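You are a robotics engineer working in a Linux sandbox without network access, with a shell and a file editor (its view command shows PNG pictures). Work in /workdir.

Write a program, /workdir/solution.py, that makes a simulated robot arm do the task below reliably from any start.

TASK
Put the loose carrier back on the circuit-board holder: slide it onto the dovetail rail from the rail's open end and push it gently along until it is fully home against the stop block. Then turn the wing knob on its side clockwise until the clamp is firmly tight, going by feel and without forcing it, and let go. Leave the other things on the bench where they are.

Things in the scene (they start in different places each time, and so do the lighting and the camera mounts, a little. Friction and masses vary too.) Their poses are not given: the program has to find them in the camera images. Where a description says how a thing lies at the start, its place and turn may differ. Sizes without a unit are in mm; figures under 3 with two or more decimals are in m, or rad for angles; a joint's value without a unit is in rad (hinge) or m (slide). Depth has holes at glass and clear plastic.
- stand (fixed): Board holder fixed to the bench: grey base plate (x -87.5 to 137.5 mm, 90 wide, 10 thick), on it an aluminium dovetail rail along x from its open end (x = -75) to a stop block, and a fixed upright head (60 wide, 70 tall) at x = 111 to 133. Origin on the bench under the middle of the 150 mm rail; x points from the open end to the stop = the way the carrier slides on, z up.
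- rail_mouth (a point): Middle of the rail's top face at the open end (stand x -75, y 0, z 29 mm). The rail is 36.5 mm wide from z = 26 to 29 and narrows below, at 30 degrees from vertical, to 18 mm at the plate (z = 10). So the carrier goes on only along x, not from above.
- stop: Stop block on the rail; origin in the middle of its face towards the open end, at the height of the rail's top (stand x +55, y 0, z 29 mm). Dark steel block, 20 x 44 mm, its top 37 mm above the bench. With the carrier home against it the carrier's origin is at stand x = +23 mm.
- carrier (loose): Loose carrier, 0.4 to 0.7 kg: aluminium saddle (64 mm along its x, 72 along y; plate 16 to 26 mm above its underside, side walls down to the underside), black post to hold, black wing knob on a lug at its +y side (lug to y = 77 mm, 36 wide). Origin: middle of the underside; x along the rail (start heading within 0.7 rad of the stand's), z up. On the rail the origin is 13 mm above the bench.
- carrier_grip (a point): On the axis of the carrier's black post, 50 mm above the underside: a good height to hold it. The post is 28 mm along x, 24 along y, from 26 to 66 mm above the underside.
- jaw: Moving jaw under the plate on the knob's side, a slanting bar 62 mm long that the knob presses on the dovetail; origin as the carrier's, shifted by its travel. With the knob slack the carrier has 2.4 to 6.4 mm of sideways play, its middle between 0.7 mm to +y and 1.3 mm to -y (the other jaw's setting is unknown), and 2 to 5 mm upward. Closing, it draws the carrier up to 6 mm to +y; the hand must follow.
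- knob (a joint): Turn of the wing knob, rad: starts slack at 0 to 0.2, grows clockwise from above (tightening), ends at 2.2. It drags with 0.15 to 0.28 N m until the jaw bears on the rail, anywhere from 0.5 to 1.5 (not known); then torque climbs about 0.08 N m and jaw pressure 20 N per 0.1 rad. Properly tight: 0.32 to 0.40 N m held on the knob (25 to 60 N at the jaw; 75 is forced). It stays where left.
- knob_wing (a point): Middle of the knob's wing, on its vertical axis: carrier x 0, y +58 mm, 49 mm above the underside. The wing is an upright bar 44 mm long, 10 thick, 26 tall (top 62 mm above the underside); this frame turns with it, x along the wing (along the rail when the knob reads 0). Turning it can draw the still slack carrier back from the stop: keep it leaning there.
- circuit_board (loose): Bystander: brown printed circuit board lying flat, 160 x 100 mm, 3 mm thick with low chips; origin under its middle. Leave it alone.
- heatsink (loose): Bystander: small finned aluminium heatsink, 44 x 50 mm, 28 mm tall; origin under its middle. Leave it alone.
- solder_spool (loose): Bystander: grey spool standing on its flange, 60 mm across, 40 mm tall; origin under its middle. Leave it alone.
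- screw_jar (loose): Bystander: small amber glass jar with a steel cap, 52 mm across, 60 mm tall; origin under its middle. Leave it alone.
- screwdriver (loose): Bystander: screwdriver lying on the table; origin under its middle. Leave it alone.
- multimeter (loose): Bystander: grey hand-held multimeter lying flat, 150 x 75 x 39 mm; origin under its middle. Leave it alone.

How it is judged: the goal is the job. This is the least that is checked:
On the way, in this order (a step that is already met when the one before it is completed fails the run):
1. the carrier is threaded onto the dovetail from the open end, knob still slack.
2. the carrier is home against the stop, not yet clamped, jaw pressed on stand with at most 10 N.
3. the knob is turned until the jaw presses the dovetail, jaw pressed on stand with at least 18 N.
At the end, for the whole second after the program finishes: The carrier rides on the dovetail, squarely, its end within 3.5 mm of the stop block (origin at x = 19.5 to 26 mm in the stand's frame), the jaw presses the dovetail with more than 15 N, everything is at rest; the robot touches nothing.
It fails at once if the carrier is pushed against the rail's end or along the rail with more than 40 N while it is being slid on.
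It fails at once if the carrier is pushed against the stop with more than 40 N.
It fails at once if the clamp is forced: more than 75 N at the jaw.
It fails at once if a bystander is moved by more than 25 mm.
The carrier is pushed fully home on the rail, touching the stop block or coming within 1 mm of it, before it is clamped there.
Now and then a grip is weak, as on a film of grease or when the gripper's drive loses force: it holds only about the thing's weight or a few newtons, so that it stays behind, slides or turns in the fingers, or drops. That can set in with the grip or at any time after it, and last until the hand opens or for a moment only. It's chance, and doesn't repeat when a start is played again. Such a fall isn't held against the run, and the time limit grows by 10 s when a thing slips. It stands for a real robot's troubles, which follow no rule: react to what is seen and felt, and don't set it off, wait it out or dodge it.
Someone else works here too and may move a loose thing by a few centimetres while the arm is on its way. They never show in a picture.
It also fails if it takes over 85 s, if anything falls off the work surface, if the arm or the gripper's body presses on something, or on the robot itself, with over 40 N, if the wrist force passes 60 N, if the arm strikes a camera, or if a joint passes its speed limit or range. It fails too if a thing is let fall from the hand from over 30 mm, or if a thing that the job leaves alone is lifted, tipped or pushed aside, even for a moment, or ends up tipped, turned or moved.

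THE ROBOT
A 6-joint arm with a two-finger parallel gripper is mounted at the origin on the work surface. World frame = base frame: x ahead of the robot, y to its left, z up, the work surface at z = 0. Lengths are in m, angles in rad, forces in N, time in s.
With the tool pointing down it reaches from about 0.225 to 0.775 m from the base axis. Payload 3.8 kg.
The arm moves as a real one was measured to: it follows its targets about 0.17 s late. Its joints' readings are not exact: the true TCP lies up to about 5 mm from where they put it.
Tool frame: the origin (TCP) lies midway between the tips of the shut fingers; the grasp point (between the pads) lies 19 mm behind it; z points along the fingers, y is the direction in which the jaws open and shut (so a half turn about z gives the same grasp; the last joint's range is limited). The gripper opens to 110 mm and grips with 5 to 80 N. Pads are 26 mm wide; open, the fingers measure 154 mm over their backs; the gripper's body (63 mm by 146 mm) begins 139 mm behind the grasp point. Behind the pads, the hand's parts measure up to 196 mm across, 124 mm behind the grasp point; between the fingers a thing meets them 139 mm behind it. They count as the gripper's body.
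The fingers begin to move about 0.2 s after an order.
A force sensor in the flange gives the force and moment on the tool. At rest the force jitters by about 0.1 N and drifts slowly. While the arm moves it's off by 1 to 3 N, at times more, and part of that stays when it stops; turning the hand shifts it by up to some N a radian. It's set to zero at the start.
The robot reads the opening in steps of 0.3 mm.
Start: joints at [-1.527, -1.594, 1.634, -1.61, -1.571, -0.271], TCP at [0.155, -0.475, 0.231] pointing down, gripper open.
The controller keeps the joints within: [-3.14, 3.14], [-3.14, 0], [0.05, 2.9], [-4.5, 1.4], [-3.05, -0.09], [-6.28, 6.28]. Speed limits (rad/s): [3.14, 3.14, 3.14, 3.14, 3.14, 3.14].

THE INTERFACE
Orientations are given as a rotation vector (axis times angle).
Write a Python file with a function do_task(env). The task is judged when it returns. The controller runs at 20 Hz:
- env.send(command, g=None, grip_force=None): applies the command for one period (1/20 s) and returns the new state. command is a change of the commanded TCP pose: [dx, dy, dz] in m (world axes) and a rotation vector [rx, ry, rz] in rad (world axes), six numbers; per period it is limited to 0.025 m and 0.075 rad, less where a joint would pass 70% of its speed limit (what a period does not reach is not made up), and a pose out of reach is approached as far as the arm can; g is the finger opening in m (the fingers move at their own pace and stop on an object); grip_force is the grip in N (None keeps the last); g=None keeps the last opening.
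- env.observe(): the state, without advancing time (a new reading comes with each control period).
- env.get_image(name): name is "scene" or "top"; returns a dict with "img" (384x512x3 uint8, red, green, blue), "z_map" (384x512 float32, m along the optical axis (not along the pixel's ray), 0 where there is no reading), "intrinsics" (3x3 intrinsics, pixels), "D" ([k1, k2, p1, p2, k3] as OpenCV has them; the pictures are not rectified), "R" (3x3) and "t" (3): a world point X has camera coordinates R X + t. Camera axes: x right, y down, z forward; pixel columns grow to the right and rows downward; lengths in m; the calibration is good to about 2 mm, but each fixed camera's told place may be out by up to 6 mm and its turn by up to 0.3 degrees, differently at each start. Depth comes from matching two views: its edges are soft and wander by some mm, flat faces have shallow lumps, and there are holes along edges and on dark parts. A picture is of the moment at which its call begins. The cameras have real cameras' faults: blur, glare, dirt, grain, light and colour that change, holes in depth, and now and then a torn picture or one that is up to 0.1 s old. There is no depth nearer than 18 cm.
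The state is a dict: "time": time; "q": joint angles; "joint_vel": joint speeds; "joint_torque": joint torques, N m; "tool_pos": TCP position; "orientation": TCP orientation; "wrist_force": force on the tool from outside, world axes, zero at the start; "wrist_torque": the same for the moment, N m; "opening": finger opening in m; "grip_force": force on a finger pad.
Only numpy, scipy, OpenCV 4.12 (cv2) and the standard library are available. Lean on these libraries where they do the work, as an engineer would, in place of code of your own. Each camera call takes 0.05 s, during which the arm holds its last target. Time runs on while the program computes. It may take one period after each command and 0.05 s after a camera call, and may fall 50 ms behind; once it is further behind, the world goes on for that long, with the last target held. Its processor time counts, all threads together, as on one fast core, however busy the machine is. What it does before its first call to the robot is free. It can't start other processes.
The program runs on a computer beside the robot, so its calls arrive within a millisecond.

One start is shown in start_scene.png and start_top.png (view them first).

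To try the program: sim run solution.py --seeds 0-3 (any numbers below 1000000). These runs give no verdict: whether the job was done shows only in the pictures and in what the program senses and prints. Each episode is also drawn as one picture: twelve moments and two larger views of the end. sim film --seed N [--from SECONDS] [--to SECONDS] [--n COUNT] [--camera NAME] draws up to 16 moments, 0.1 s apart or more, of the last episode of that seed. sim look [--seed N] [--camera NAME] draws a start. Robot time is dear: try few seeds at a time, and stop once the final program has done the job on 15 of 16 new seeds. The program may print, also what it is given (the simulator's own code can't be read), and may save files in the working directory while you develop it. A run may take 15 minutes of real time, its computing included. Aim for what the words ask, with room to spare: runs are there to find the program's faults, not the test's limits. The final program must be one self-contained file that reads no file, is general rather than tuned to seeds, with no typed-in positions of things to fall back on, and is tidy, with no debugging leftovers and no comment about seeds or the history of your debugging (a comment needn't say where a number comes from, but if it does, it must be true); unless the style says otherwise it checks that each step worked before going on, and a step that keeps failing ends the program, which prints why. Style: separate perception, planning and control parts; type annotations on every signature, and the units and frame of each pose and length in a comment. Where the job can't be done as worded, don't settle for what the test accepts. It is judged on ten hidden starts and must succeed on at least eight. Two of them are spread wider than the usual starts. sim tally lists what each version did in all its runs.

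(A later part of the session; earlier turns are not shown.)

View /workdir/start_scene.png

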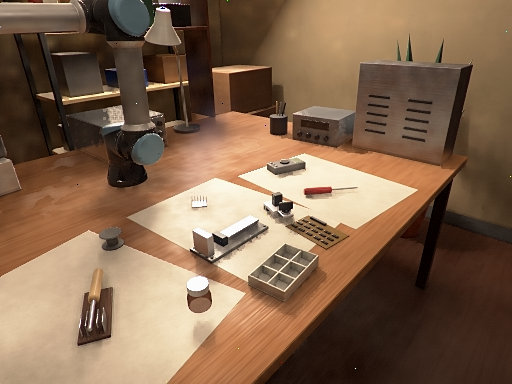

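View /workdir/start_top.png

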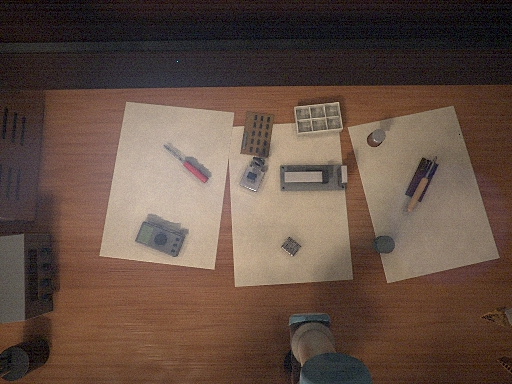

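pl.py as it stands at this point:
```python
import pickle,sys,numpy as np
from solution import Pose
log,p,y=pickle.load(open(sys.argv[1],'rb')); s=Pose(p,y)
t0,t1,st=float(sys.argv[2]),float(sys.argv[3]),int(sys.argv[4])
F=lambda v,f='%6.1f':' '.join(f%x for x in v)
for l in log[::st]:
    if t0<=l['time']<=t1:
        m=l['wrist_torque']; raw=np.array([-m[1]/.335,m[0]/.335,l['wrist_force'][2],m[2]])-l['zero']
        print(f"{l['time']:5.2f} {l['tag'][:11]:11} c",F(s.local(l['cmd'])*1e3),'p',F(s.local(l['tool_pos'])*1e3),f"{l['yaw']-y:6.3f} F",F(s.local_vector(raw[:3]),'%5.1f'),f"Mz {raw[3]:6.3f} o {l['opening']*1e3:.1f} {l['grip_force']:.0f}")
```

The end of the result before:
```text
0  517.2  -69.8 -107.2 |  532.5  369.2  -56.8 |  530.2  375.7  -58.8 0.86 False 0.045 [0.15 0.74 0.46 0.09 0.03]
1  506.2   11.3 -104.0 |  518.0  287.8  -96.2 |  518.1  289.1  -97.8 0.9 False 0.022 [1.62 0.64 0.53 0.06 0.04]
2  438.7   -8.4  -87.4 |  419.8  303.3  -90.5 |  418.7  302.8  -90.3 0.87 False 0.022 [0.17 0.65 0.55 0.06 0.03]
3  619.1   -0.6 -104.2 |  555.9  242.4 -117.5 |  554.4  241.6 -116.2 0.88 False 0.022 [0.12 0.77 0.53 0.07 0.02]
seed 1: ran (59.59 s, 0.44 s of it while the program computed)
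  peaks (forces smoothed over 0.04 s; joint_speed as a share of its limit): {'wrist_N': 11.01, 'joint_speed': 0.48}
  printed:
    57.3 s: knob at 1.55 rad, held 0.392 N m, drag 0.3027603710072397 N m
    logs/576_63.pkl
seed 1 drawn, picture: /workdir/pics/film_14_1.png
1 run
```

```bash
cd /workdir; python3 pl.py logs/576_63.pkl 0 60 4
```

View /workdir/pics/film_14_1.png

```text
 0.84 feel        c  407.7 -549.6  231.1 p  407.7 -549.6  231.1  0.047 F   0.0  -0.0   0.2 Mz -0.020 o 110.6 0
 1.04 feel        c  401.3 -537.4  228.3 p  406.4 -547.1  230.5  0.049 F   0.2  -0.3   1.3 Mz  0.006 o 101.4 0
 1.24 feel        c  384.9 -505.7  221.0 p  397.9 -530.4  226.6  0.084 F   0.2  -0.4  -0.4 Mz -0.020 o 53.6 0
 1.44 feel        c  358.3 -454.6  209.1 p  379.7 -494.6  218.5  0.170 F   0.2  -0.4  -1.1 Mz -0.006 o 52.1 0
 1.64 feel        c  323.5 -387.6  193.7 p  351.8 -439.4  205.8  0.310 F   0.1  -0.2  -0.6 Mz -0.039 o 52.1 0
 1.84 feel        c  288.1 -319.4  177.9 p  317.8 -373.1  190.6  0.490 F  -0.0   0.0   2.7 Mz -0.044 o 52.1 0
 2.04 feel        c  252.6 -251.2  162.1 p  282.7 -305.2  174.9  0.680 F  -0.0   0.1   0.6 Mz -0.051 o 52.1 0
 2.24 feel        c  217.2 -183.0  146.4 p  247.3 -237.3  159.3  0.870 F  -0.1   0.0  -0.9 Mz -0.095 o 52.1 0
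 2.44 feel        c  181.8 -114.8  130.6 p  212.0 -169.3  143.7  1.061 F  -0.1   0.1   0.1 Mz -0.119 o 52.1 0
 2.64 feel        c  152.7  -58.8  117.7 p  177.6 -103.6  128.6  1.249 F  -0.3   0.5   0.9 Mz -0.112 o 52.1 0
 2.84 feel        c  133.7  -22.2  109.2 p  150.1  -52.2  116.4  1.405 F  -0.4   0.4   0.2 Mz -0.121 o 52.1 0
 3.04 feel        c  124.8   -5.2  105.3 p  132.6  -19.6  108.7  1.509 F  -0.4   0.5  -0.7 Mz -0.157 o 52.1 0
 3.24 feel        c  124.2   -4.0  101.9 p  125.3   -6.3  105.5  1.560 F  -0.4   0.3  -0.6 Mz -0.144 o 52.1 0
 3.44 feel        c  124.2   -4.0   77.0 p  124.5   -3.9   93.6  1.570 F  -0.2   0.1   1.9 Mz -0.148 o 52.1 0
 3.64 feel        c  124.2   -4.0   77.0 p  124.1   -4.1   79.1  1.571 F  -0.2   0.1  -1.3 Mz -0.158 o 52.1 0
 3.84 feel        c  124.2   -4.0   77.0 p  124.2   -4.0   77.2  1.571 F  -0.2   0.1  -0.7 Mz -0.168 o 52.1 0
 4.04 feel        c  124.2   -4.0   72.6 p  124.2   -3.9   76.1  1.571 F   0.0  -0.0   0.5 Mz  0.000 o 52.1 0
 4.24 feel        c  124.2   -4.0   66.7 p  124.2   -4.0   71.3  1.571 F  -0.0  -0.0   0.5 Mz  0.027 o 52.1 0
 4.44 feel        c  124.2   -4.0   60.9 p  124.2   -4.0   65.6  1.571 F   0.0  -0.1   0.8 Mz  0.026 o 52.1 0
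 4.64 feel        c  124.2   -4.0   55.5 p  124.2   -4.0   59.7  1.571 F  -0.0  -0.1   1.6 Mz  0.027 o 52.1 0
 4.84 feel        c  124.2   -4.0   55.0 p  124.2   -4.0   55.7  1.571 F   0.0  -0.1   1.4 Mz  0.004 o 52.1 0
 5.04 feel        c  124.2   -4.0   55.0 p  124.2   -4.0   55.1  1.571 F  -0.0  -0.1   1.9 Mz  0.004 o 52.1 0
 5.24 feel        c  124.2   -4.0   55.0 p  124.2   -4.0   55.0  1.571 F   0.0  -0.0  -0.1 Mz  0.009 o 52.1 0
 5.44 feel        c  124.2   -4.0   55.0 p  124.2   -4.0   55.0  1.571 F  -0.0  -0.0   0.2 Mz  0.004 o 42.9 0
 5.64 feel        c  124.2   -4.0   55.0 p  122.7   -3.9   54.8  1.572 F -10.0  -0.6   1.8 Mz -0.014 o 21.6 5
 5.84 feel        c  122.0   -4.0   55.0 p  122.5   -3.9   54.8  1.572 F  -7.5  -0.5   1.6 Mz  0.004 o 21.3 5
 6.04 feel        c  122.0   -4.0   55.0 p  122.0   -3.9   54.9  1.571 F  -0.3   0.7  -1.8 Mz  0.056 o 21.3 5
 6.24 feel        c  122.0   -4.0   55.0 p  122.0   -4.0   54.9  1.571 F   0.2   0.8  -2.0 Mz  0.351 o 19.6 60
 6.44 feel        c  122.0   -4.0   55.0 p  122.0   -4.0   55.0  1.571 F  -0.0  -0.0  -0.7 Mz  0.011 o 42.9 0
 6.64 feel        c  122.0   -4.0   61.0 p  122.0   -4.1   55.3  1.571 F   0.0   0.0  -1.0 Mz -0.007 o 51.8 0
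 6.84 feel        c  122.0   -4.0   93.0 p  121.9   -4.2   68.7  1.571 F  -0.0   0.1  -4.4 Mz  0.006 o 52.1 0
 7.04 feel        c  122.0   -4.0  105.0 p  122.2   -3.7   95.5  1.571 F   0.0   0.1  -1.3 Mz  0.009 o 52.1 0
 7.24 feel        c  120.0   -4.0  105.0 p  122.0   -3.9  104.0  1.571 F   0.2   0.0  -1.8 Mz  0.016 o 52.1 0
 7.44 feel        c  108.3   -4.0  105.0 p  117.5   -4.0  104.9  1.547 F   0.2   0.1  -1.0 Mz  0.019 o 65.7 0
 7.64 feel        c   86.2   -4.0  105.0 p  103.6   -4.0  105.0  1.447 F   0.2   0.1  -0.5 Mz  0.026 o 66.5 0
 7.84 feel        c   57.6   -4.0  105.0 p   79.9   -3.9  105.0  1.258 F   0.1   0.1  -0.5 Mz  0.028 o 66.5 0
 8.04 feel        c   28.9   -4.0  105.0 p   51.8   -3.8  105.0  1.017 F   0.0   0.0  -1.6 Mz  0.063 o 66.5 0
 8.24 feel        c    0.3   -4.0  105.0 p   23.2   -3.8  105.0  0.767 F   0.1  -0.0  -1.9 Mz  0.083 o 66.5 0
 8.44 feel        c  -27.7   -4.0  105.0 p   -5.4   -3.8  105.0  0.516 F   0.1  -0.0  -1.9 Mz  0.106 o 66.5 0
 8.64 feel        c  -47.2   -4.0  105.0 p  -31.4   -3.8  105.0  0.277 F  -0.1  -0.1  -1.3 Mz  0.142 o 66.5 0
 8.84 feel        c  -56.3   -4.0  105.0 p  -48.7   -3.9  105.0  0.104 F  -0.1  -0.0  -0.3 Mz  0.130 o 66.5 0
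 9.04 feel        c  -57.0   -4.0  103.6 p  -55.8   -4.0  105.0  0.020 F   0.0  -0.0  -1.8 Mz  0.148 o 66.5 0
 9.24 feel        c  -57.0   -4.0   84.5 p  -56.9   -3.8   99.6  0.002 F   0.1  -0.0   0.3 Mz  0.144 o 66.5 0
 9.44 feel        c  -57.0   -4.0   51.7 p  -56.9   -3.6   76.1  0.000 F   0.1   0.0   0.5 Mz  0.138 o 66.5 0
 9.64 feel        c  -57.0   -4.0   38.0 p  -57.0   -4.0   49.2  0.000 F   0.1  -0.0  -1.7 Mz  0.157 o 66.5 0
 9.84 feel        c  -57.0   -4.0   38.0 p  -57.0   -4.1   39.3 -0.000 F   0.1  -0.0  -0.5 Mz  0.160 o 66.5 0
10.04 feel        c  -57.0   -4.0   38.0 p  -57.0   -4.0   38.1  0.000 F   0.1  -0.1  -1.1 Mz  0.162 o 66.5 0
10.24 feel        c  -57.0   -4.0   33.6 p  -57.0   -3.9   37.1 -0.000 F   0.0   0.1   0.7 Mz -0.008 o 66.5 0
10.44 feel        c  -57.0   -4.0   27.8 p  -57.0   -4.0   32.3 -0.000 F  -0.0   0.0   1.6 Mz -0.014 o 66.5 0
10.64 feel        c  -57.0   -4.0   21.9 p  -57.0   -4.0   26.6 -0.000 F   0.0   0.0   0.1 Mz -0.027 o 66.5 0
10.84 feel        c  -57.0   -4.0   19.0 p  -57.0   -4.0   21.1  0.000 F  -0.0   0.0   0.6 Mz -0.032 o 66.5 0
11.04 feel        c  -57.0   -4.0   19.0 p  -57.0   -4.0   19.2  0.000 F   0.0   0.0   0.2 Mz -0.026 o 66.5 0
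11.24 feel        c  -57.0   -4.0   19.0 p  -57.0   -4.0   19.0  0.000 F  -0.0   0.0  -0.1 Mz -0.018 o 66.5 0
11.44 feel        c  -57.0   -4.0   19.0 p  -57.0   -4.0   19.0  0.000 F  -0.0   0.0   0.1 Mz  0.019 o 66.5 0
11.64 feel        c  -57.0   -4.0   19.0 p  -57.0   -3.0   19.4 -0.000 F   0.1   9.8  -4.4 Mz  0.068 o 39.7 5
11.84 feel        c  -57.0   -0.6   19.0 p  -57.0   -2.4   19.4  0.000 F   0.2   9.5  -3.4 Mz  0.063 o 38.6 5
12.04 feel        c  -57.0   -0.0   19.0 p  -57.0   -0.2   19.3  0.000 F   0.1   4.1  -0.6 Mz  0.052 o 34.8 5
12.24 feel        c  -57.0    0.0   19.0 p  -57.0    0.0   19.1  0.000 F   0.0  -0.1   1.5 Mz  0.046 o 34.6 5
12.44 feel        c  -57.0    0.0   19.0 p  -57.0    0.1   19.1  0.000 F   0.1  -0.4   1.8 Mz  0.141 o 32.5 60
12.64 feel        c  -57.0    0.0   19.0 p  -57.0   -0.0   19.0  0.000 F  -0.1  -0.0   0.5 Mz  0.019 o 63.1 0
12.84 feel        c  -57.0    0.0   27.2 p  -57.0   -0.1   20.0 -0.000 F  -0.0   0.1  -0.3 Mz  0.005 o 66.5 0
13.04 feel        c  -57.0    0.0   57.2 p  -57.0   -0.1   33.6 -0.000 F  -0.0  -0.0  -0.0 Mz  0.002 o 66.5 0
13.24 feel        c  -57.0    0.0   91.3 p  -56.9    0.3   65.2  0.000 F  -0.0   0.0  -0.2 Mz -0.003 o 66.5 0
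13.44 feel        c  -57.0    0.0  105.0 p  -56.9    0.4   93.6  0.000 F  -0.0  -0.0   0.0 Mz  0.007 o 66.5 0
13.89 hover_over_ c  -58.4   -0.3  105.0 p  -57.0    0.0  104.9  0.000 F   0.1  -0.0  -1.3 Mz  0.013 o 43.8 0
14.09 hover_over_ c  -78.2   -4.1  105.0 p  -62.7   -1.1  105.0 -0.014 F   0.4   0.0   0.4 Mz  0.026 o 42.0 0
14.29 hover_over_ c -120.6  -12.4  105.0 p  -87.4   -5.7  105.0 -0.102 F   0.4   0.0   1.2 Mz  0.033 o 42.0 0
14.49 hover_over_ c -168.7  -21.7  105.0 p -132.3  -14.1  105.0 -0.286 F  -0.2  -0.0  -0.7 Mz  0.040 o 42.0 0
14.69 hover_over_ c -194.2  -26.6  105.0 p -173.3  -22.2  105.0 -0.485 F  -0.4  -0.1   0.1 Mz  0.039 o 42.0 0
14.89 hover_over_ c -198.4  -27.5  105.0 p -194.0  -26.5  105.0 -0.602 F  -0.4  -0.1  -0.0 Mz  0.048 o 42.0 0
15.09 hover_over_ c -198.4  -27.5  105.0 p -198.0  -27.4  105.0 -0.634 F  -0.1  -0.1   0.4 Mz  0.034 o 42.0 0
15.54 grasp_carri c -198.4  -27.5   99.6 p -198.4  -27.4  104.7 -0.638 F  -0.0  -0.0   0.1 Mz  0.010 o 42.0 0
15.74 grasp_carri c -198.4  -27.5   77.8 p -198.4  -27.2   93.0 -0.638 F  -0.1   0.0  -0.5 Mz -0.005 o 42.0 0
15.94 grasp_carri c -198.4  -27.5   75.5 p -198.4  -27.5   78.6 -0.638 F  -0.0   0.0   0.0 Mz -0.003 o 42.0 0
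16.14 grasp_carri c -198.4  -27.5   70.1 p -198.4  -27.4   74.4 -0.638 F  -0.0   0.0   0.2 Mz -0.014 o 42.0 0
16.34 grasp_carri c -198.4  -27.5   64.3 p -198.4  -27.5   68.9 -0.638 F  -0.1   0.0   0.4 Mz -0.016 o 42.0 0
16.54 grasp_carri c -198.4  -27.5   58.4 p -198.4  -27.4   63.1 -0.638 F  -0.1   0.1   0.6 Mz  0.024 o 42.0 0
16.74 grasp_carri c -198.4  -27.5   52.6 p -198.4  -27.4   57.3 -0.638 F  -0.1   0.0   0.9 Mz  0.006 o 42.0 0
16.94 grasp_carri c -198.4  -27.5   46.7 p -198.4  -27.4   51.4 -0.638 F  -0.1   0.1   0.8 Mz  0.004 o 42.0 0
17.14 grasp_carri c -198.4  -27.5   40.9 p -198.4  -27.4   45.6 -0.638 F  -0.1   0.0   0.3 Mz  0.018 o 42.0 0
17.34 grasp_carri c -198.4  -27.5   35.5 p -198.4  -27.4   39.7 -0.638 F  -0.0  -0.0  -1.4 Mz -0.019 o 42.0 0
17.54 grasp_carri c -198.4  -27.5   35.0 p -198.4  -27.5   35.7 -0.638 F  -0.0   0.0   0.3 Mz -0.004 o 42.0 0
17.74 grasp_carri c -198.4  -27.5   35.0 p -198.4  -27.5   35.1 -0.638 F  -0.0  -0.0   0.1 Mz -0.004 o 42.0 0
17.94 grasp_carri c -198.4  -27.5   35.0 p -198.4  -27.5   35.0 -0.638 F  -0.0   0.0   0.3 Mz  0.012 o 42.0 0
18.14 grasp_carri c -198.4  -27.5   35.0 p -198.4  -27.5   35.0 -0.638 F  -0.0   0.0  -0.2 Mz -0.001 o 32.8 0
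18.34 grasp_carri c -198.4  -27.5   35.0 p -198.4  -27.5   34.9 -0.638 F  -0.0  -0.2  -0.5 Mz -0.026 o 21.9 60
18.54 carry_to_mo c -198.4  -27.5   44.2 p -198.5  -28.1   36.2 -0.638 F  -0.1  -0.1  -6.4 Mz -0.007 o 21.9 60
18.74 carry_to_mo c -198.4  -27.5   56.1 p -198.4  -27.9   46.8 -0.638 F  -0.1  -0.1  -6.4 Mz -0.028 o 21.9 60
18.94 carry_to_mo c -198.4  -27.5   57.0 p -198.4  -27.8   55.1 -0.638 F  -0.1  -0.1  -5.9 Mz -0.028 o 21.9 60
19.14 carry_to_mo c -198.4  -27.5   57.0 p -198.5  -27.9   56.3 -0.638 F  -0.1  -0.1  -6.2 Mz -0.021 o 21.9 60
19.34 carry_to_mo c -197.8  -27.2   57.0 p -198.5  -27.9   56.4 -0.638 F  -0.0   0.0  -0.2 Mz -0.007 o 21.9 60
19.54 carry_to_mo c -189.7  -23.5   57.0 p -196.1  -26.9   56.5 -0.625 F  -0.3  -0.1  -0.5 Mz  0.017 o 21.9 60
19.74 carry_to_mo c -172.1  -15.6   57.0 p -186.0  -22.3   56.5 -0.537 F  -0.3  -0.2   0.1 Mz  0.006 o 21.9 60
19.94 carry_to_mo c -152.3   -6.6   57.0 p -167.5  -13.8   56.5 -0.353 F   0.1   0.1   0.4 Mz -0.014 o 21.9 60
20.14 carry_to_mo c -141.8   -1.8   57.0 p -150.5   -6.1   56.4 -0.154 F   0.4   0.2   0.8 Mz  0.003 o 21.9 60
20.34 carry_to_mo c -140.0   -1.0   57.0 p -141.9   -2.3   56.4 -0.036 F   0.5   0.2  -0.4 Mz -0.001 o 21.9 60
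20.54 carry_to_mo c -140.0   -1.0   53.0 p -140.2   -1.5   54.8 -0.004 F   0.1   0.1   1.0 Mz -0.033 o 21.9 60
20.74 carry_to_mo c -140.0   -1.0   53.0 p -140.1   -1.5   52.7 -0.000 F   0.0   0.1   1.2 Mz -0.021 o 21.9 60
20.94 carry_to_mo c -137.0   -1.0   53.0 p -139.7   -1.5   52.5 -0.000 F  -0.1   0.1   0.8 Mz -0.020 o 21.9 60
21.14 carry_to_mo c -131.1   -1.0   53.0 p -135.7   -1.5   52.4  0.000 F   0.1   0.0  -0.6 Mz -0.044 o 21.9 60
21.34 carry_to_mo c -125.1   -1.0   53.0 p -130.0   -1.5   52.4  0.000 F   0.0   0.1   0.0 Mz -0.032 o 21.9 60
21.54 carry_to_mo c -119.2   -1.0   53.0 p -124.0   -1.5   52.4  0.000 F   0.1   0.1   0.3 Mz -0.033 o 21.9 60
21.74 carry_to_mo c -113.7   -1.0   53.0 p -118.1   -1.5   52.4  0.000 F   0.2   0.0   0.3 Mz -0.014 o 21.9 60
21.94 carry_to_mo c -113.2   -1.0   53.0 p -114.1   -1.5   52.4 -0.000 F   0.3   0.1   0.2 Mz -0.010 o 21.9 60
22.14 feel_plate  c -113.2   -1.0   53.0 p -113.4   -1.5   52.4 -0.000 F   0.1   0.1  -0.3 Mz -0.028 o 21.9 60
22.34 feel_plate  c -113.2   -1.0   52.7 p -113.3   -1.5   52.4 -0.000 F  -0.0   0.0   0.1 Mz -0.000 o 21.9 60
22.54 feel_plate  c -113.2   -1.0   51.5 p -113.3   -1.5   51.8 -0.000 F  -0.0  -0.0   0.6 Mz  0.004 o 21.9 60
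22.74 feel_plate  c -113.2   -1.0   50.3 p -113.3   -1.5   50.7  0.000 F  -0.0  -0.0   0.4 Mz  0.002 o 21.9 60
22.94 feel_plate  c -113.2   -1.0   49.1 p -113.3   -1.5   49.5 -0.000 F  -0.1   0.1   0.9 Mz -0.009 o 21.9 60
23.14 feel_plate  c -113.2   -1.0   47.9 p -113.3   -1.5   48.3  0.000 F  -0.1   0.1   1.1 Mz  0.013 o 21.9 60
23.34 feel_plate  c -113.2   -1.0   46.7 p -113.3   -1.5   47.1  0.000 F  -0.0   0.0   1.0 Mz  0.003 o 21.9 60
23.54 feel_plate  c -113.2   -1.0   45.5 p -113.3   -1.5   45.9 -0.000 F  -0.1   0.1   1.0 Mz -0.010 o 21.9 60
23.74 feel_plate  c -113.2   -1.0   44.6 p -113.3   -1.2   45.0  0.000 F  -0.1  -0.7   6.3 Mz -0.023 o 21.9 60
23.94 thread      c -113.3   -1.0   45.7 p -113.2   -1.0   44.9  0.000 F   0.2  -0.7   7.9 Mz -0.023 o 21.9 60
24.14 thread      c -113.3   -1.0   49.1 p -113.4   -1.5   46.3 -0.000 F   0.0  -0.0   0.1 Mz  0.012 o 21.9 60
24.34 thread      c -113.3   -1.0   49.1 p -113.3   -1.4   48.3  0.000 F  -0.0  -0.0   0.5 Mz  0.019 o 21.9 60
24.54 thread      c -113.2   -0.5   49.7 p -113.3   -1.5   48.5  0.000 F  -0.0  -0.0  -0.0 Mz  0.003 o 21.9 60
24.74 thread      c -113.2   -0.5   49.7 p -113.3   -1.1   49.0 -0.000 F  -0.1   0.1   0.3 Mz  0.014 o 21.9 60
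24.94 thread      c -112.2   -0.5   49.7 p -113.1   -1.0   49.1 -0.000 F  -0.0  -0.1  -0.1 Mz -0.012 o 21.9 60
25.14 thread      c -110.2   -0.5   49.7 p -111.8   -1.0   49.1  0.000 F   0.0  -0.0   0.4 Mz -0.005 o 21.9 60
25.34 thread      c -108.2   -0.5   49.7 p -109.9   -1.0   49.1  0.000 F  -0.0  -0.0   0.2 Mz  0.002 o 21.9 60
25.54 thread      c -106.3   -0.5   49.7 p -107.9   -1.0   49.1  0.000 F   0.0  -0.0  -0.6 Mz -0.023 o 21.9 60
25.74 thread      c -104.3   -0.5   49.7 p -106.0   -1.0   49.1  0.000 F   0.0  -0.0  -0.2 Mz -0.033 o 21.9 60
25.94 thread      c -102.3   -0.5   49.7 p -104.0   -1.0   49.1  0.000 F  -0.0  -0.0   0.2 Mz -0.039 o 21.9 60
26.14 thread      c -100.4   -0.5   49.7 p -102.1   -1.0   49.1  0.000 F   0.0  -0.1  -0.9 Mz  0.002 o 21.9 60
26.34 thread      c  -98.4   -0.5   49.7 p -100.1   -1.0   49.2  0.000 F   0.0  -0.1  -0.5 Mz -0.019 o 21.9 60
26.54 thread      c  -97.9   -0.5   49.7 p  -98.4   -1.0   49.1  0.000 F   0.1  -0.1  -0.9 Mz -0.006 o 21.9 60
26.74 slide_home  c  -93.5   -0.5   49.7 p  -96.7   -1.0   49.1  0.000 F  -0.0  -0.0  -0.1 Mz -0.010 o 21.9 60
26.94 slide_home  c  -89.1   -0.5   49.7 p  -92.7   -1.0   49.1  0.000 F   0.0  -0.0  -0.5 Mz -0.007 o 21.9 60
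27.14 slide_home  c  -84.7   -0.5   49.7 p  -88.4   -1.0   49.1  0.000 F   0.1  -0.1  -0.4 Mz -0.004 o 21.9 60
27.34 slide_home  c  -80.3   -0.5   49.7 p  -83.9   -1.0   49.1 -0.000 F   0.1  -0.0  -0.3 Mz -0.016 o 21.9 60
27.54 slide_home  c  -75.9   -0.5   49.7 p  -79.5   -1.0   49.1  0.000 F   0.0  -0.1  -0.1 Mz -0.015 o 21.9 60
27.74 slide_home  c  -71.5   -0.5   49.7 p  -75.1   -1.0   49.1  0.000 F   0.0  -0.0   0.8 Mz -0.013 o 21.9 60
27.94 slide_home  c  -67.1   -0.5   49.7 p  -70.7   -1.0   49.1  0.000 F   0.0  -0.0  -0.2 Mz -0.018 o 21.9 60
28.14 slide_home  c  -62.6   -0.5   49.7 p  -66.3   -1.0   49.1  0.000 F  -0.0   0.1  -0.0 Mz -0.007 o 21.9 60
28.34 slide_home  c  -58.3   -0.5   49.7 p  -61.9   -1.0   49.2  0.000 F  -0.0   0.3  -0.5 Mz -0.014 o 21.9 60
< truncated lines 137-149 >
...1.9 60
31.14 slide_home  c    2.0   -0.3   49.7 p   -1.6   -0.6   49.1  0.000 F  -0.2   1.0  -1.1 Mz  0.023 o 21.9 60
31.34 slide_home  c    6.3   -0.3   49.7 p    2.7   -0.6   49.1  0.000 F  -0.2   1.0  -0.6 Mz  0.008 o 21.9 60
31.54 slide_home  c   10.6   -0.2   49.7 p    7.0   -0.6   49.1  0.000 F  -0.2   1.0  -0.9 Mz  0.017 o 21.9 60
31.74 slide_home  c   13.8   -0.2   49.7 p   10.9   -0.6   49.1  0.000 F  -0.2   1.0  -0.5 Mz  0.032 o 21.9 60
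31.94 slide_home  c   15.9   -0.2   49.7 p   13.9   -0.5   49.1  0.000 F  -0.2   0.9  -1.2 Mz  0.025 o 21.9 60
32.14 slide_home  c   17.2   -0.2   49.7 p   15.8   -0.5   49.1  0.000 F  -0.2   0.9  -1.1 Mz  0.014 o 21.9 60
32.34 slide_home  c   18.3   -0.2   49.7 p   17.1   -0.5   49.1  0.000 F  -0.2   0.9  -0.5 Mz  0.020 o 21.9 60
32.54 slide_home  c   19.5   -0.1   49.7 p   18.3   -0.5   49.1  0.000 F  -0.2   0.8   0.0 Mz  0.015 o 21.9 60
32.74 slide_home  c   20.7   -0.1   49.7 p   19.5   -0.5   49.1  0.000 F  -0.2   0.7   0.1 Mz  0.025 o 21.9 60
32.94 slide_home  c   21.9   -0.1   49.7 p   20.7   -0.5   49.1  0.000 F  -0.2   0.8   0.3 Mz -0.004 o 21.9 60
33.14 slide_home  c   23.0   -0.1   49.7 p   21.9   -0.5   49.1  0.000 F  -0.2   0.8  -0.5 Mz  0.022 o 21.9 60
33.34 slide_home  c   24.2   -0.1   49.7 p   23.1   -0.5   49.1  0.000 F  -0.2   0.8   0.1 Mz  0.016 o 21.9 60
33.54 slide_home  c   25.4   -0.1   49.7 p   24.2   -0.5   49.1  0.000 F  -0.2   0.8  -0.1 Mz  0.026 o 21.9 60
33.74 slide_home  c   26.3   -0.1   49.7 p   24.7   -0.5   49.1  0.000 F  -5.7   0.2   0.8 Mz  0.067 o 21.9 60
33.94 slide_home  c   26.7   -0.1   49.7 p   24.9   -0.5   49.0  0.001 F  -8.9   0.1   0.8 Mz  0.086 o 21.9 60
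34.14 slide_home  c   26.7   -0.1   49.7 p   24.9   -0.5   48.9  0.001 F -10.1   0.1   1.5 Mz  0.061 o 21.9 60
34.34 let_go_at_h c   24.9   -0.5   48.9 p   24.5   -0.7   48.6  0.001 F  -3.9   0.6   0.5 Mz  0.060 o 21.9 60
34.54 let_go_at_h c   24.9   -0.5   48.9 p   24.4   -0.9   48.3  0.001 F  -2.3   0.3   0.7 Mz  0.047 o 21.9 60
34.74 let_go_at_h c   24.9   -0.5   48.9 p   24.9   -0.5   48.9  0.001 F   0.0   0.1   5.8 Mz -0.008 o 40.6 0
34.94 let_go_at_h c   24.9   -0.5   64.5 p   24.9   -0.7   51.9  0.001 F   0.0   0.1   5.3 Mz -0.000 o 42.0 0
35.14 let_go_at_h c   24.9   -0.5   95.7 p   24.9   -0.5   72.7  0.001 F   0.0   0.0   5.8 Mz -0.009 o 42.0 0
35.34 let_go_at_h c   24.9   -0.5  105.0 p   25.1   -0.2   97.2  0.001 F   0.1   0.1   6.0 Mz -0.026 o 42.0 0
35.54 sweep_senso c   24.8    4.3  105.0 p   25.0   -0.1  104.2  0.001 F   0.0  -0.2   5.5 Mz  0.006 o 42.0 0
35.74 sweep_senso c   23.8   33.3  105.0 p   24.6   10.8  105.1  0.001 F   0.0  -0.4   5.7 Mz  0.008 o 30.5 0
35.94 sweep_senso c   23.1   55.9  105.0 p   23.8   38.7  105.2  0.000 F   0.0   0.4   7.5 Mz -0.018 o 30.0 0
36.14 sweep_senso c   23.0   57.5  105.0 p   23.1   54.7  105.0  0.000 F   0.1   0.4   5.7 Mz -0.006 o 30.0 0
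36.34 sweep_senso c   23.0   57.5  105.0 p   23.0   57.2  105.0  0.000 F   0.0   0.1   5.9 Mz  0.004 o 30.0 0
36.54 sweep_senso c   23.0   57.5  105.0 p   23.0   57.5  105.0 -0.017 F   0.1   0.1   5.4 Mz -0.004 o 30.0 0
36.74 sweep_senso c   23.0   57.5  105.0 p   23.0   57.5  105.0 -0.128 F   0.0   0.1   6.0 Mz  0.015 o 30.0 0
36.94 sweep_senso c   23.0   57.5  105.0 p   23.0   57.5  105.0 -0.346 F   0.0   0.0   6.0 Mz  0.002 o 30.0 0
37.14 sweep_senso c   23.0   57.5  105.0 p   23.0   57.5  105.0 -0.600 F  -0.0  -0.0   5.2 Mz  0.051 o 30.0 0
37.34 sweep_senso c   23.0   57.5  105.0 p   23.0   57.5  105.0 -0.857 F   0.0  -0.0   5.2 Mz  0.019 o 30.0 0
37.54 sweep_senso c   23.0   57.5  105.0 p   23.0   57.5  105.0 -1.115 F  -0.1   0.0   5.3 Mz  0.024 o 30.0 0
37.74 sweep_senso c   23.0   57.5  105.0 p   23.0   57.5  105.0 -1.373 F  -0.0   0.0   4.9 Mz  0.021 o 30.0 0
37.94 sweep_senso c   23.0   57.5  105.0 p   23.0   57.5  105.0 -1.631 F  -0.0  -0.0   6.9 Mz  0.002 o 30.0 0
38.14 sweep_senso c   23.0   57.5  105.0 p   23.0   57.5  105.0 -1.856 F  -0.1  -0.0   6.6 Mz -0.026 o 30.0 0
38.34 sweep_senso c   23.0   57.5  105.0 p   23.0   57.5  105.0 -1.973 F  -0.1  -0.0   5.6 Mz -0.040 o 30.0 0
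38.54 sweep_senso c   23.0   57.5  105.0 p   23.0   57.5  105.0 -1.997 F  -0.1  -0.0   5.6 Mz -0.016 o 30.0 0
38.74 sweep_senso c   23.0   57.5  105.0 p   23.0   57.5  105.0 -1.983 F  -0.0  -0.0   6.4 Mz -0.033 o 30.0 0
38.94 sweep_senso c   23.0   57.5  105.0 p   23.0   57.5  105.0 -1.875 F  -0.1  -0.0   5.6 Mz -0.005 o 30.0 0
39.14 sweep_senso c   23.0   57.5  105.0 p   23.0   57.5  105.0 -1.660 F  -0.0   0.0   5.9 Mz  0.033 o 30.0 0
39.34 sweep_senso c   23.0   57.5  105.0 p   23.0   57.5  105.0 -1.411 F   0.0  -0.0   5.8 Mz  0.028 o 30.0 0
39.54 sweep_senso c   23.0   57.5  105.0 p   23.0   57.5  105.0 -1.158 F   0.0   0.0   6.3 Mz  0.038 o 30.0 0
39.74 sweep_senso c   23.0   57.5  105.0 p   23.0   57.5  105.0 -0.905 F   0.0   0.0   6.1 Mz  0.043 o 30.0 0
39.94 sweep_senso c   23.0   57.5  105.0 p   23.0   57.5  105.0 -0.652 F   0.1   0.1   5.8 Mz  0.037 o 30.0 0
40.14 sweep_senso c   23.0   57.5  105.0 p   23.0   57.5  105.0 -0.400 F   0.1   0.1   5.5 Mz  0.041 o 30.0 0
40.34 sweep_senso c   23.0   57.5  105.0 p   23.0   57.5  105.0 -0.201 F   0.1   0.0   6.0 Mz  0.014 o 30.0 0
40.54 sweep_senso c   23.0   57.5  105.0 p   23.0   57.5  105.0 -0.116 F   0.0   0.1   5.6 Mz  0.002 o 30.0 0
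40.74 tighten     c   23.0   57.5   98.0 p   23.0   57.6  104.7 -0.102 F  -0.0   0.1   6.5 Mz  0.006 o 30.0 0
40.94 tighten     c   23.0   57.5   84.0 p   23.0   57.5   92.3 -0.100 F  -0.0   0.2   6.9 Mz -0.012 o 30.0 0
41.14 tighten     c   23.0   57.5   84.0 p   23.0   57.4   84.8 -0.100 F   0.0   0.1   6.5 Mz -0.010 o 30.0 0
41.34 tighten     c   23.0   57.5   83.5 p   23.0   57.5   84.1 -0.100 F   0.0   0.0   0.5 Mz  0.009 o 30.0 0
41.54 tighten     c   23.0   57.5   78.0 p   23.0   57.5   82.1 -0.100 F  -0.0  -0.0   1.0 Mz  0.015 o 30.0 0
41.74 tighten     c   23.0   57.5   72.0 p   23.0   57.5   76.8 -0.100 F  -0.0  -0.1   0.6 Mz -0.011 o 30.0 0
41.94 tighten     c   23.0   57.5   66.0 p   23.0   57.5   70.8 -0.100 F  -0.1  -0.0  -0.2 Mz -0.009 o 30.0 0
42.14 tighten     c   23.0   57.5   60.0 p   23.0   57.5   64.8 -0.100 F  -0.0  -0.0   0.4 Mz -0.010 o 30.0 0
42.34 tighten     c   23.0   57.5   54.5 p   23.0   57.5   58.8 -0.100 F   0.0   0.0   0.3 Mz -0.008 o 30.0 0
42.54 tighten     c   23.0   57.5   54.0 p   23.0   57.4   54.7 -0.100 F  -0.0  -0.0  -0.3 Mz -0.010 o 30.0 0
42.74 tighten     c   23.0   57.5   54.0 p   23.0   57.5   54.1 -0.100 F   0.0  -0.0  -0.5 Mz  0.013 o 30.0 0
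42.94 tighten     c   23.0   57.5   54.0 p   23.0   57.5   54.0 -0.100 F   0.0  -0.0  -0.8 Mz  0.002 o 30.0 0
43.14 tighten     c   23.0   57.5   54.0 p   23.0   57.5   54.0 -0.100 F   0.0  -0.0  -0.8 Mz  0.002 o 30.0 0
43.34 tighten     c   23.0   57.5   54.0 p   23.0   57.5   54.0 -0.100 F   0.0  -0.1  -0.7 Mz  0.017 o 21.0 0
43.54 tighten     c   23.0   57.5   54.0 p   23.0   57.5   54.0 -0.100 F   0.3   0.1  -1.4 Mz -0.009 o 7.5 60
43.74 follow      c   23.7   57.5   54.0 p   23.2   57.5   54.0 -0.100 F  -0.6  -0.0  -1.3 Mz  0.003 o 7.5 60
43.94 follow      c   24.2   57.5   54.0 p   23.5   57.5   54.0 -0.100 F  -2.4   0.1  -0.3 Mz -0.079 o 7.5 60
44.14 follow      c   24.6   57.5   54.0 p   23.6   57.5   53.9 -0.100 F  -4.3   0.3  -0.3 Mz -0.153 o 7.5 60
44.34 follow      c   24.8   57.6   54.0 p   23.8   57.6   53.9 -0.100 F  -5.6   0.4  -0.1 Mz -0.217 o 7.5 60
44.54 follow      c   25.1   58.1   54.0 p   24.3   57.8   54.0 -0.111 F  -2.3   0.7  -0.9 Mz -0.062 o 7.5 60
44.74 follow      c   25.7   58.7   54.0 p   25.4   58.5   54.1 -0.168 F   2.0   3.9  -3.6 Mz  0.246 o 7.5 60
44.94 follow      c   26.4   59.4   54.0 p   25.8   59.0   54.1 -0.236 F  -1.1   0.8   0.4 Mz  0.321 o 7.5 60
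45.14 follow      c   26.9   59.9   54.0 p   25.9   59.3   53.9 -0.289 F  -3.9  -2.4   1.7 Mz  0.338 o 7.5 60
45.34 follow      c   27.2   60.1   54.0 p   26.1   59.5   53.8 -0.317 F  -5.6  -4.3   2.8 Mz  0.321 o 7.5 60
45.54 follow      c   27.3   60.2   54.0 p   26.1   59.6   53.8 -0.335 F  -6.6  -5.2   2.4 Mz  0.324 o 7.5 60
45.74 follow      c   27.4   60.2   54.0 p   26.2   59.7   53.8 -0.357 F  -7.3  -5.5   2.5 Mz  0.329 o 7.5 60
45.94 follow      c   27.4   60.3   54.0 p   26.2   59.7   53.8 -0.382 F  -7.7  -5.7   3.5 Mz  0.329 o 7.5 60
46.14 follow      c   27.5   60.3   54.1 p   26.2   59.8   53.8 -0.409 F  -8.0  -5.6   2.1 Mz  0.344 o 7.5 60
46.34 follow      c   27.5   60.4   54.1 p   26.1   59.8   53.8 -0.439 F  -8.2  -5.6   2.8 Mz  0.345 o 7.5 60
46.54 follow      c   27.4   60.4   54.1 p   26.1   59.8   53.8 -0.466 F  -8.3  -5.5   2.7 Mz  0.324 o 7.5 60
46.74 follow      c   27.4   60.5   54.1 p   26.0   59.9   53.8 -0.493 F  -8.5  -5.3   2.7 Mz  0.340 o 7.5 60
46.94 follow      c   27.4   60.5   54.1 p   26.0   59.9   53.8 -0.523 F  -8.7  -5.4   2.9 Mz  0.347 o 7.5 60
47.14 follow      c   27.3   60.6   54.2 p   25.9   60.0   53.8 -0.551 F  -8.7  -5.4   2.2 Mz  0.353 o 7.5 60
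47.34 follow      c   27.2   60.6   54.2 p   25.9   60.0   53.8 -0.578 F  -8.6  -5.4   2.4 Mz  0.350 o 7.5 60
47.54 follow      c   27.2   60.7   54.2 p   25.8   60.1   53.9 -0.606 F  -8.6  -5.4   3.2 Mz  0.346 o 7.5 60
47.74 follow      c   27.1   60.7   54.2 p   25.8   60.1   53.9 -0.634 F  -8.8  -5.2   2.8 Mz  0.342 o 7.5 60
47.94 follow      c   27.1   60.8   54.2 p   25.7   60.2   53.9 -0.665 F  -8.7  -5.3   3.0 Mz  0.354 o 7.5 60
48.14 follow      c   27.0   60.9   54.3 p   25.6   60.3   53.9 -0.696 F  -8.7  -5.3   2.4 Mz  0.341 o 7.5 60
48.34 follow      c   27.0   60.9   54.3 p   25.6   60.3   53.9 -0.726 F  -8.8  -5.3   2.8 Mz  0.338 o 7.5 60
48.54 follow      c   26.9   61.0   54.3 p   25.5   60.4   53.9 -0.756 F  -8.7  -5.3   2.7 Mz  0.358 o 7.5 60
48.74 follow      c   26.9   61.0   54.3 p   25.5   60.4   53.9 -0.786 F  -8.8  -5.4   1.6 Mz  0.363 o 7.5 60
48.94 follow      c   26.8   61.1   54.3 p   25.4   60.5   53.9 -0.813 F  -8.8  -5.4   2.6 Mz  0.345 o 7.5 60
49.14 follow      c   26.7   61.2   54.3 p   25.3   60.5   53.9 -0.838 F  -8.8  -5.4   2.9 Mz  0.332 o 7.5 60
49.34 follow      c   26.7   61.2   54.3 p   25.2   60.6   53.9 -0.866 F  -8.8  -5.4   1.5 Mz  0.354 o 7.5 60
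49.54 follow      c   26.6   61.3   54.3 p   25.2   60.7   54.0 -0.896 F  -8.9  -5.3   1.7 Mz  0.355 o 7.5 60
49.74 follow      c   26.5   61.3   54.3 p   25.1   60.7   53.9 -0.925 F  -8.9  -5.4   2.8 Mz  0.331 o 7.5 60
49.94 follow      c   26.5   61.4   54.3 p   25.0   60.8   54.0 -0.954 F  -8.9  -5.3   2.8 Mz  0.339 o 7.5 60
50.14 follow      c   26.4   61.4   54.3 p   24.9   60.8   54.0 -0.984 F  -9.0  -5.3   3.0 Mz  0.348 o 7.5 60
50.34 follow      c   26.3   61.5   54.4 p   24.9   60.9   54.0 -1.013 F  -9.0  -5.3   2.4 Mz  0.384 o 7.5 60
50.54 follow      c   26.2   61.6   54.4 p   24.8   60.9   54.0 -1.039 F  -8.9  -5.3   3.2 Mz  0.352 o 7.5 60
50.74 follow      c   26.1   61.6   54.4 p   24.7   61.0   54.0 -1.062 F  -9.0  -5.2   2.7 Mz  0.336 o 7.5 60
50.94 follow      c   26.1   61.7   54.4 p   24.7   61.0   54.0 -1.086 F  -8.9  -5.4   2.3 Mz  0.362 o 7.5 60
51.14 follow      c   26.0   61.8   54.4 p   24.6   61.1   54.0 -1.114 F  -8.9  -5.4   1.2 Mz  0.363 o 7.5 60
51.34 follow      c   25.9   61.8   54.4 p   24.5   61.2   54.0 -1.141 F  -9.0  -5.4   1.3 Mz  0.360 o 7.5 60
51.54 follow      c   25.8   61.9   54.4 p   24.4   61.2   54.0 -1.166 F  -9.0  -5.6   1.4 Mz  0.374 o 7.5 60
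51.74 follow      c   25.8   61.9   54.4 p   24.3   61.3   54.0 -1.190 F  -8.9  -5.5   1.5 Mz  0.356 o 7.5 60
51.94 follow      c   25.7   62.0   54.4 p   24.3   61.3   54.0 -1.211 F  -9.0  -5.5   1.2 Mz  0.369 o 7.5 60
52.14 follow      c   25.6   62.0   54.4 p   24.2   61.4   54.0 -1.233 F  -9.0  -5.5   1.8 Mz  0.355 o 7.5 60
52.34 follow      c   25.5   62.1   54.4 p   24.1   61.4   54.0 -1.256 F  -8.9  -5.5   1.5 Mz  0.354 o 7.5 60
52.54 follow      c   25.5   62.1   54.4 p   24.0   61.5   54.0 -1.281 F  -9.0  -5.5   2.3 Mz  0.372 o 7.5 60
52.74 follow      c   25.4   62.2   54.4 p   24.0   61.5   54.0 -1.305 F  -9.0  -5.4   1.9 Mz  0.367 o 7.5 60
52.94 follow      c   25.3   62.2   54.4 p   23.9   61.6   54.0 -1.328 F  -9.0  -5.5   1.6 Mz  0.372 o 7.5 60
53.14 follow      c   25.2   62.3   54.4 p   23.8   61.6   54.0 -1.349 F  -9.1  -5.5   2.1 Mz  0.366 o 7.5 60
53.34 follow      c   25.1   62.3   54.4 p   23.7   61.7   54.0 -1.370 F  -9.0  -5.5   2.6 Mz  0.380 o 7.5 60
53.54 follow      c   25.1   62.4   54.4 p   23.6   61.7   54.0 -1.388 F  -9.0  -5.6   1.7 Mz  0.371 o 7.5 60
53.74 follow      c   25.0   62.4   54.4 p   23.6   61.7   54.0 -1.404 F  -8.9  -5.6   1.8 Mz  0.345 o 7.5 60
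53.94 follow      c   24.9   62.4   54.4 p   23.5   61.8   54.0 -1.420 F  -8.9  -5.7   1.8 Mz  0.339 o 7.5 60
54.14 follow      c   24.8   62.5   54.4 p   23.4   61.8   54.0 -1.440 F  -8.9  -5.7   1.7 Mz  0.364 o 7.5 60
54.34 follow      c   24.8   62.5   54.4 p   23.4   61.9   54.0 -1.462 F  -9.0  -5.6   1.9 Mz  0.361 o 7.5 60
54.54 follow      c   24.7   62.6   54.4 p   23.3   61.9   54.0 -1.480 F  -8.9  -5.7   1.7 Mz  0.344 o 7.5 60
54.74 follow      c   24.6   62.6   54.4 p   23.2   61.9   54.1 -1.497 F  -8.9  -5.8   1.4 Mz  0.368 o 7.5 60
54.94 follow      c   24.6   62.6   54.4 p   23.1   62.0   54.1 -1.515 F  -8.8  -5.8   1.3 Mz  0.383 o 7.5 60
55.14 follow      c   24.5   62.6   54.4 p   23.1   62.0   54.1 -1.531 F  -8.7  -5.9   1.7 Mz  0.408 o 7.5 60
55.34 follow      c   24.1   62.4   54.4 p   23.1   62.0   54.1 -1.542 F  -8.2  -5.8   1.6 Mz  0.399 o 7.5 60
55.54 follow      c   23.5   62.0   54.4 p   22.9   61.9   54.1 -1.547 F  -5.8  -3.0  -0.3 Mz  0.395 o 7.5 60
55.74 follow      c   23.2   61.9   54.4 p   22.7   61.8   54.2 -1.547 F  -3.5  -0.5  -2.1 Mz  0.427 o 7.5 60
55.94 follow      c   22.9   61.9   54.4 p   22.6   61.8   54.2 -1.548 F  -2.2   0.4  -3.2 Mz  0.422 o 7.5 60
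56.14 tighten     c   22.8   61.9   54.4 p   22.6   61.8   54.2 -1.548 F  -1.4   0.4  -3.4 Mz  0.434 o 7.5 60
56.34 tighten     c   22.8   61.9   54.4 p   22.5   61.8   54.2 -1.548 F  -1.2   0.4  -3.2 Mz  0.426 o 7.5 60
56.54 tighten     c   22.8   61.9   54.4 p   22.5   61.8   54.2 -1.548 F  -1.2   0.4  -3.4 Mz  0.419 o 7.5 60
56.74 tighten     c   22.8   61.9   54.4 p   22.8   61.9   54.4 -1.548 F  -0.1  -0.1  -0.5 Mz  0.037 o 25.3 0
56.94 tighten     c   22.8   61.9   54.4 p   22.8   61.9   54.4 -1.548 F  -0.0  -0.1  -0.4 Mz  0.038 o 30.0 0
57.14 tighten     c   22.8   61.9   54.4 p   22.8   61.9   54.4 -1.548 F  -0.1  -0.1  -0.5 Mz  0.036 o 30.0 0
57.34 tighten     c   22.8   61.9   54.4 p   22.8   61.9   54.5 -1.548 F  -0.0  -0.1  -0.7 Mz  0.031 o 30.0 0
57.54 run         c   22.8   61.9   68.5 p   22.8   61.8   57.1 -1.548 F  -0.0  -0.1  -0.8 Mz  0.040 o 30.0 0
57.74 run         c   22.8   61.9   96.6 p   22.8   61.9   75.8 -1.548 F  -0.1  -0.1  -1.2 Mz  0.034 o 30.0 0
57.94 run         c   22.8   61.9  105.0 p   22.9   62.2   98.0 -1.548 F  -0.0  -0.1   0.3 Mz  0.034 o 30.0 0
58.14 run         c   22.8   61.9  105.0 p   22.9   62.0  104.3 -1.548 F  -0.0  -0.1  -0.2 Mz  0.017 o 30.0 0
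```

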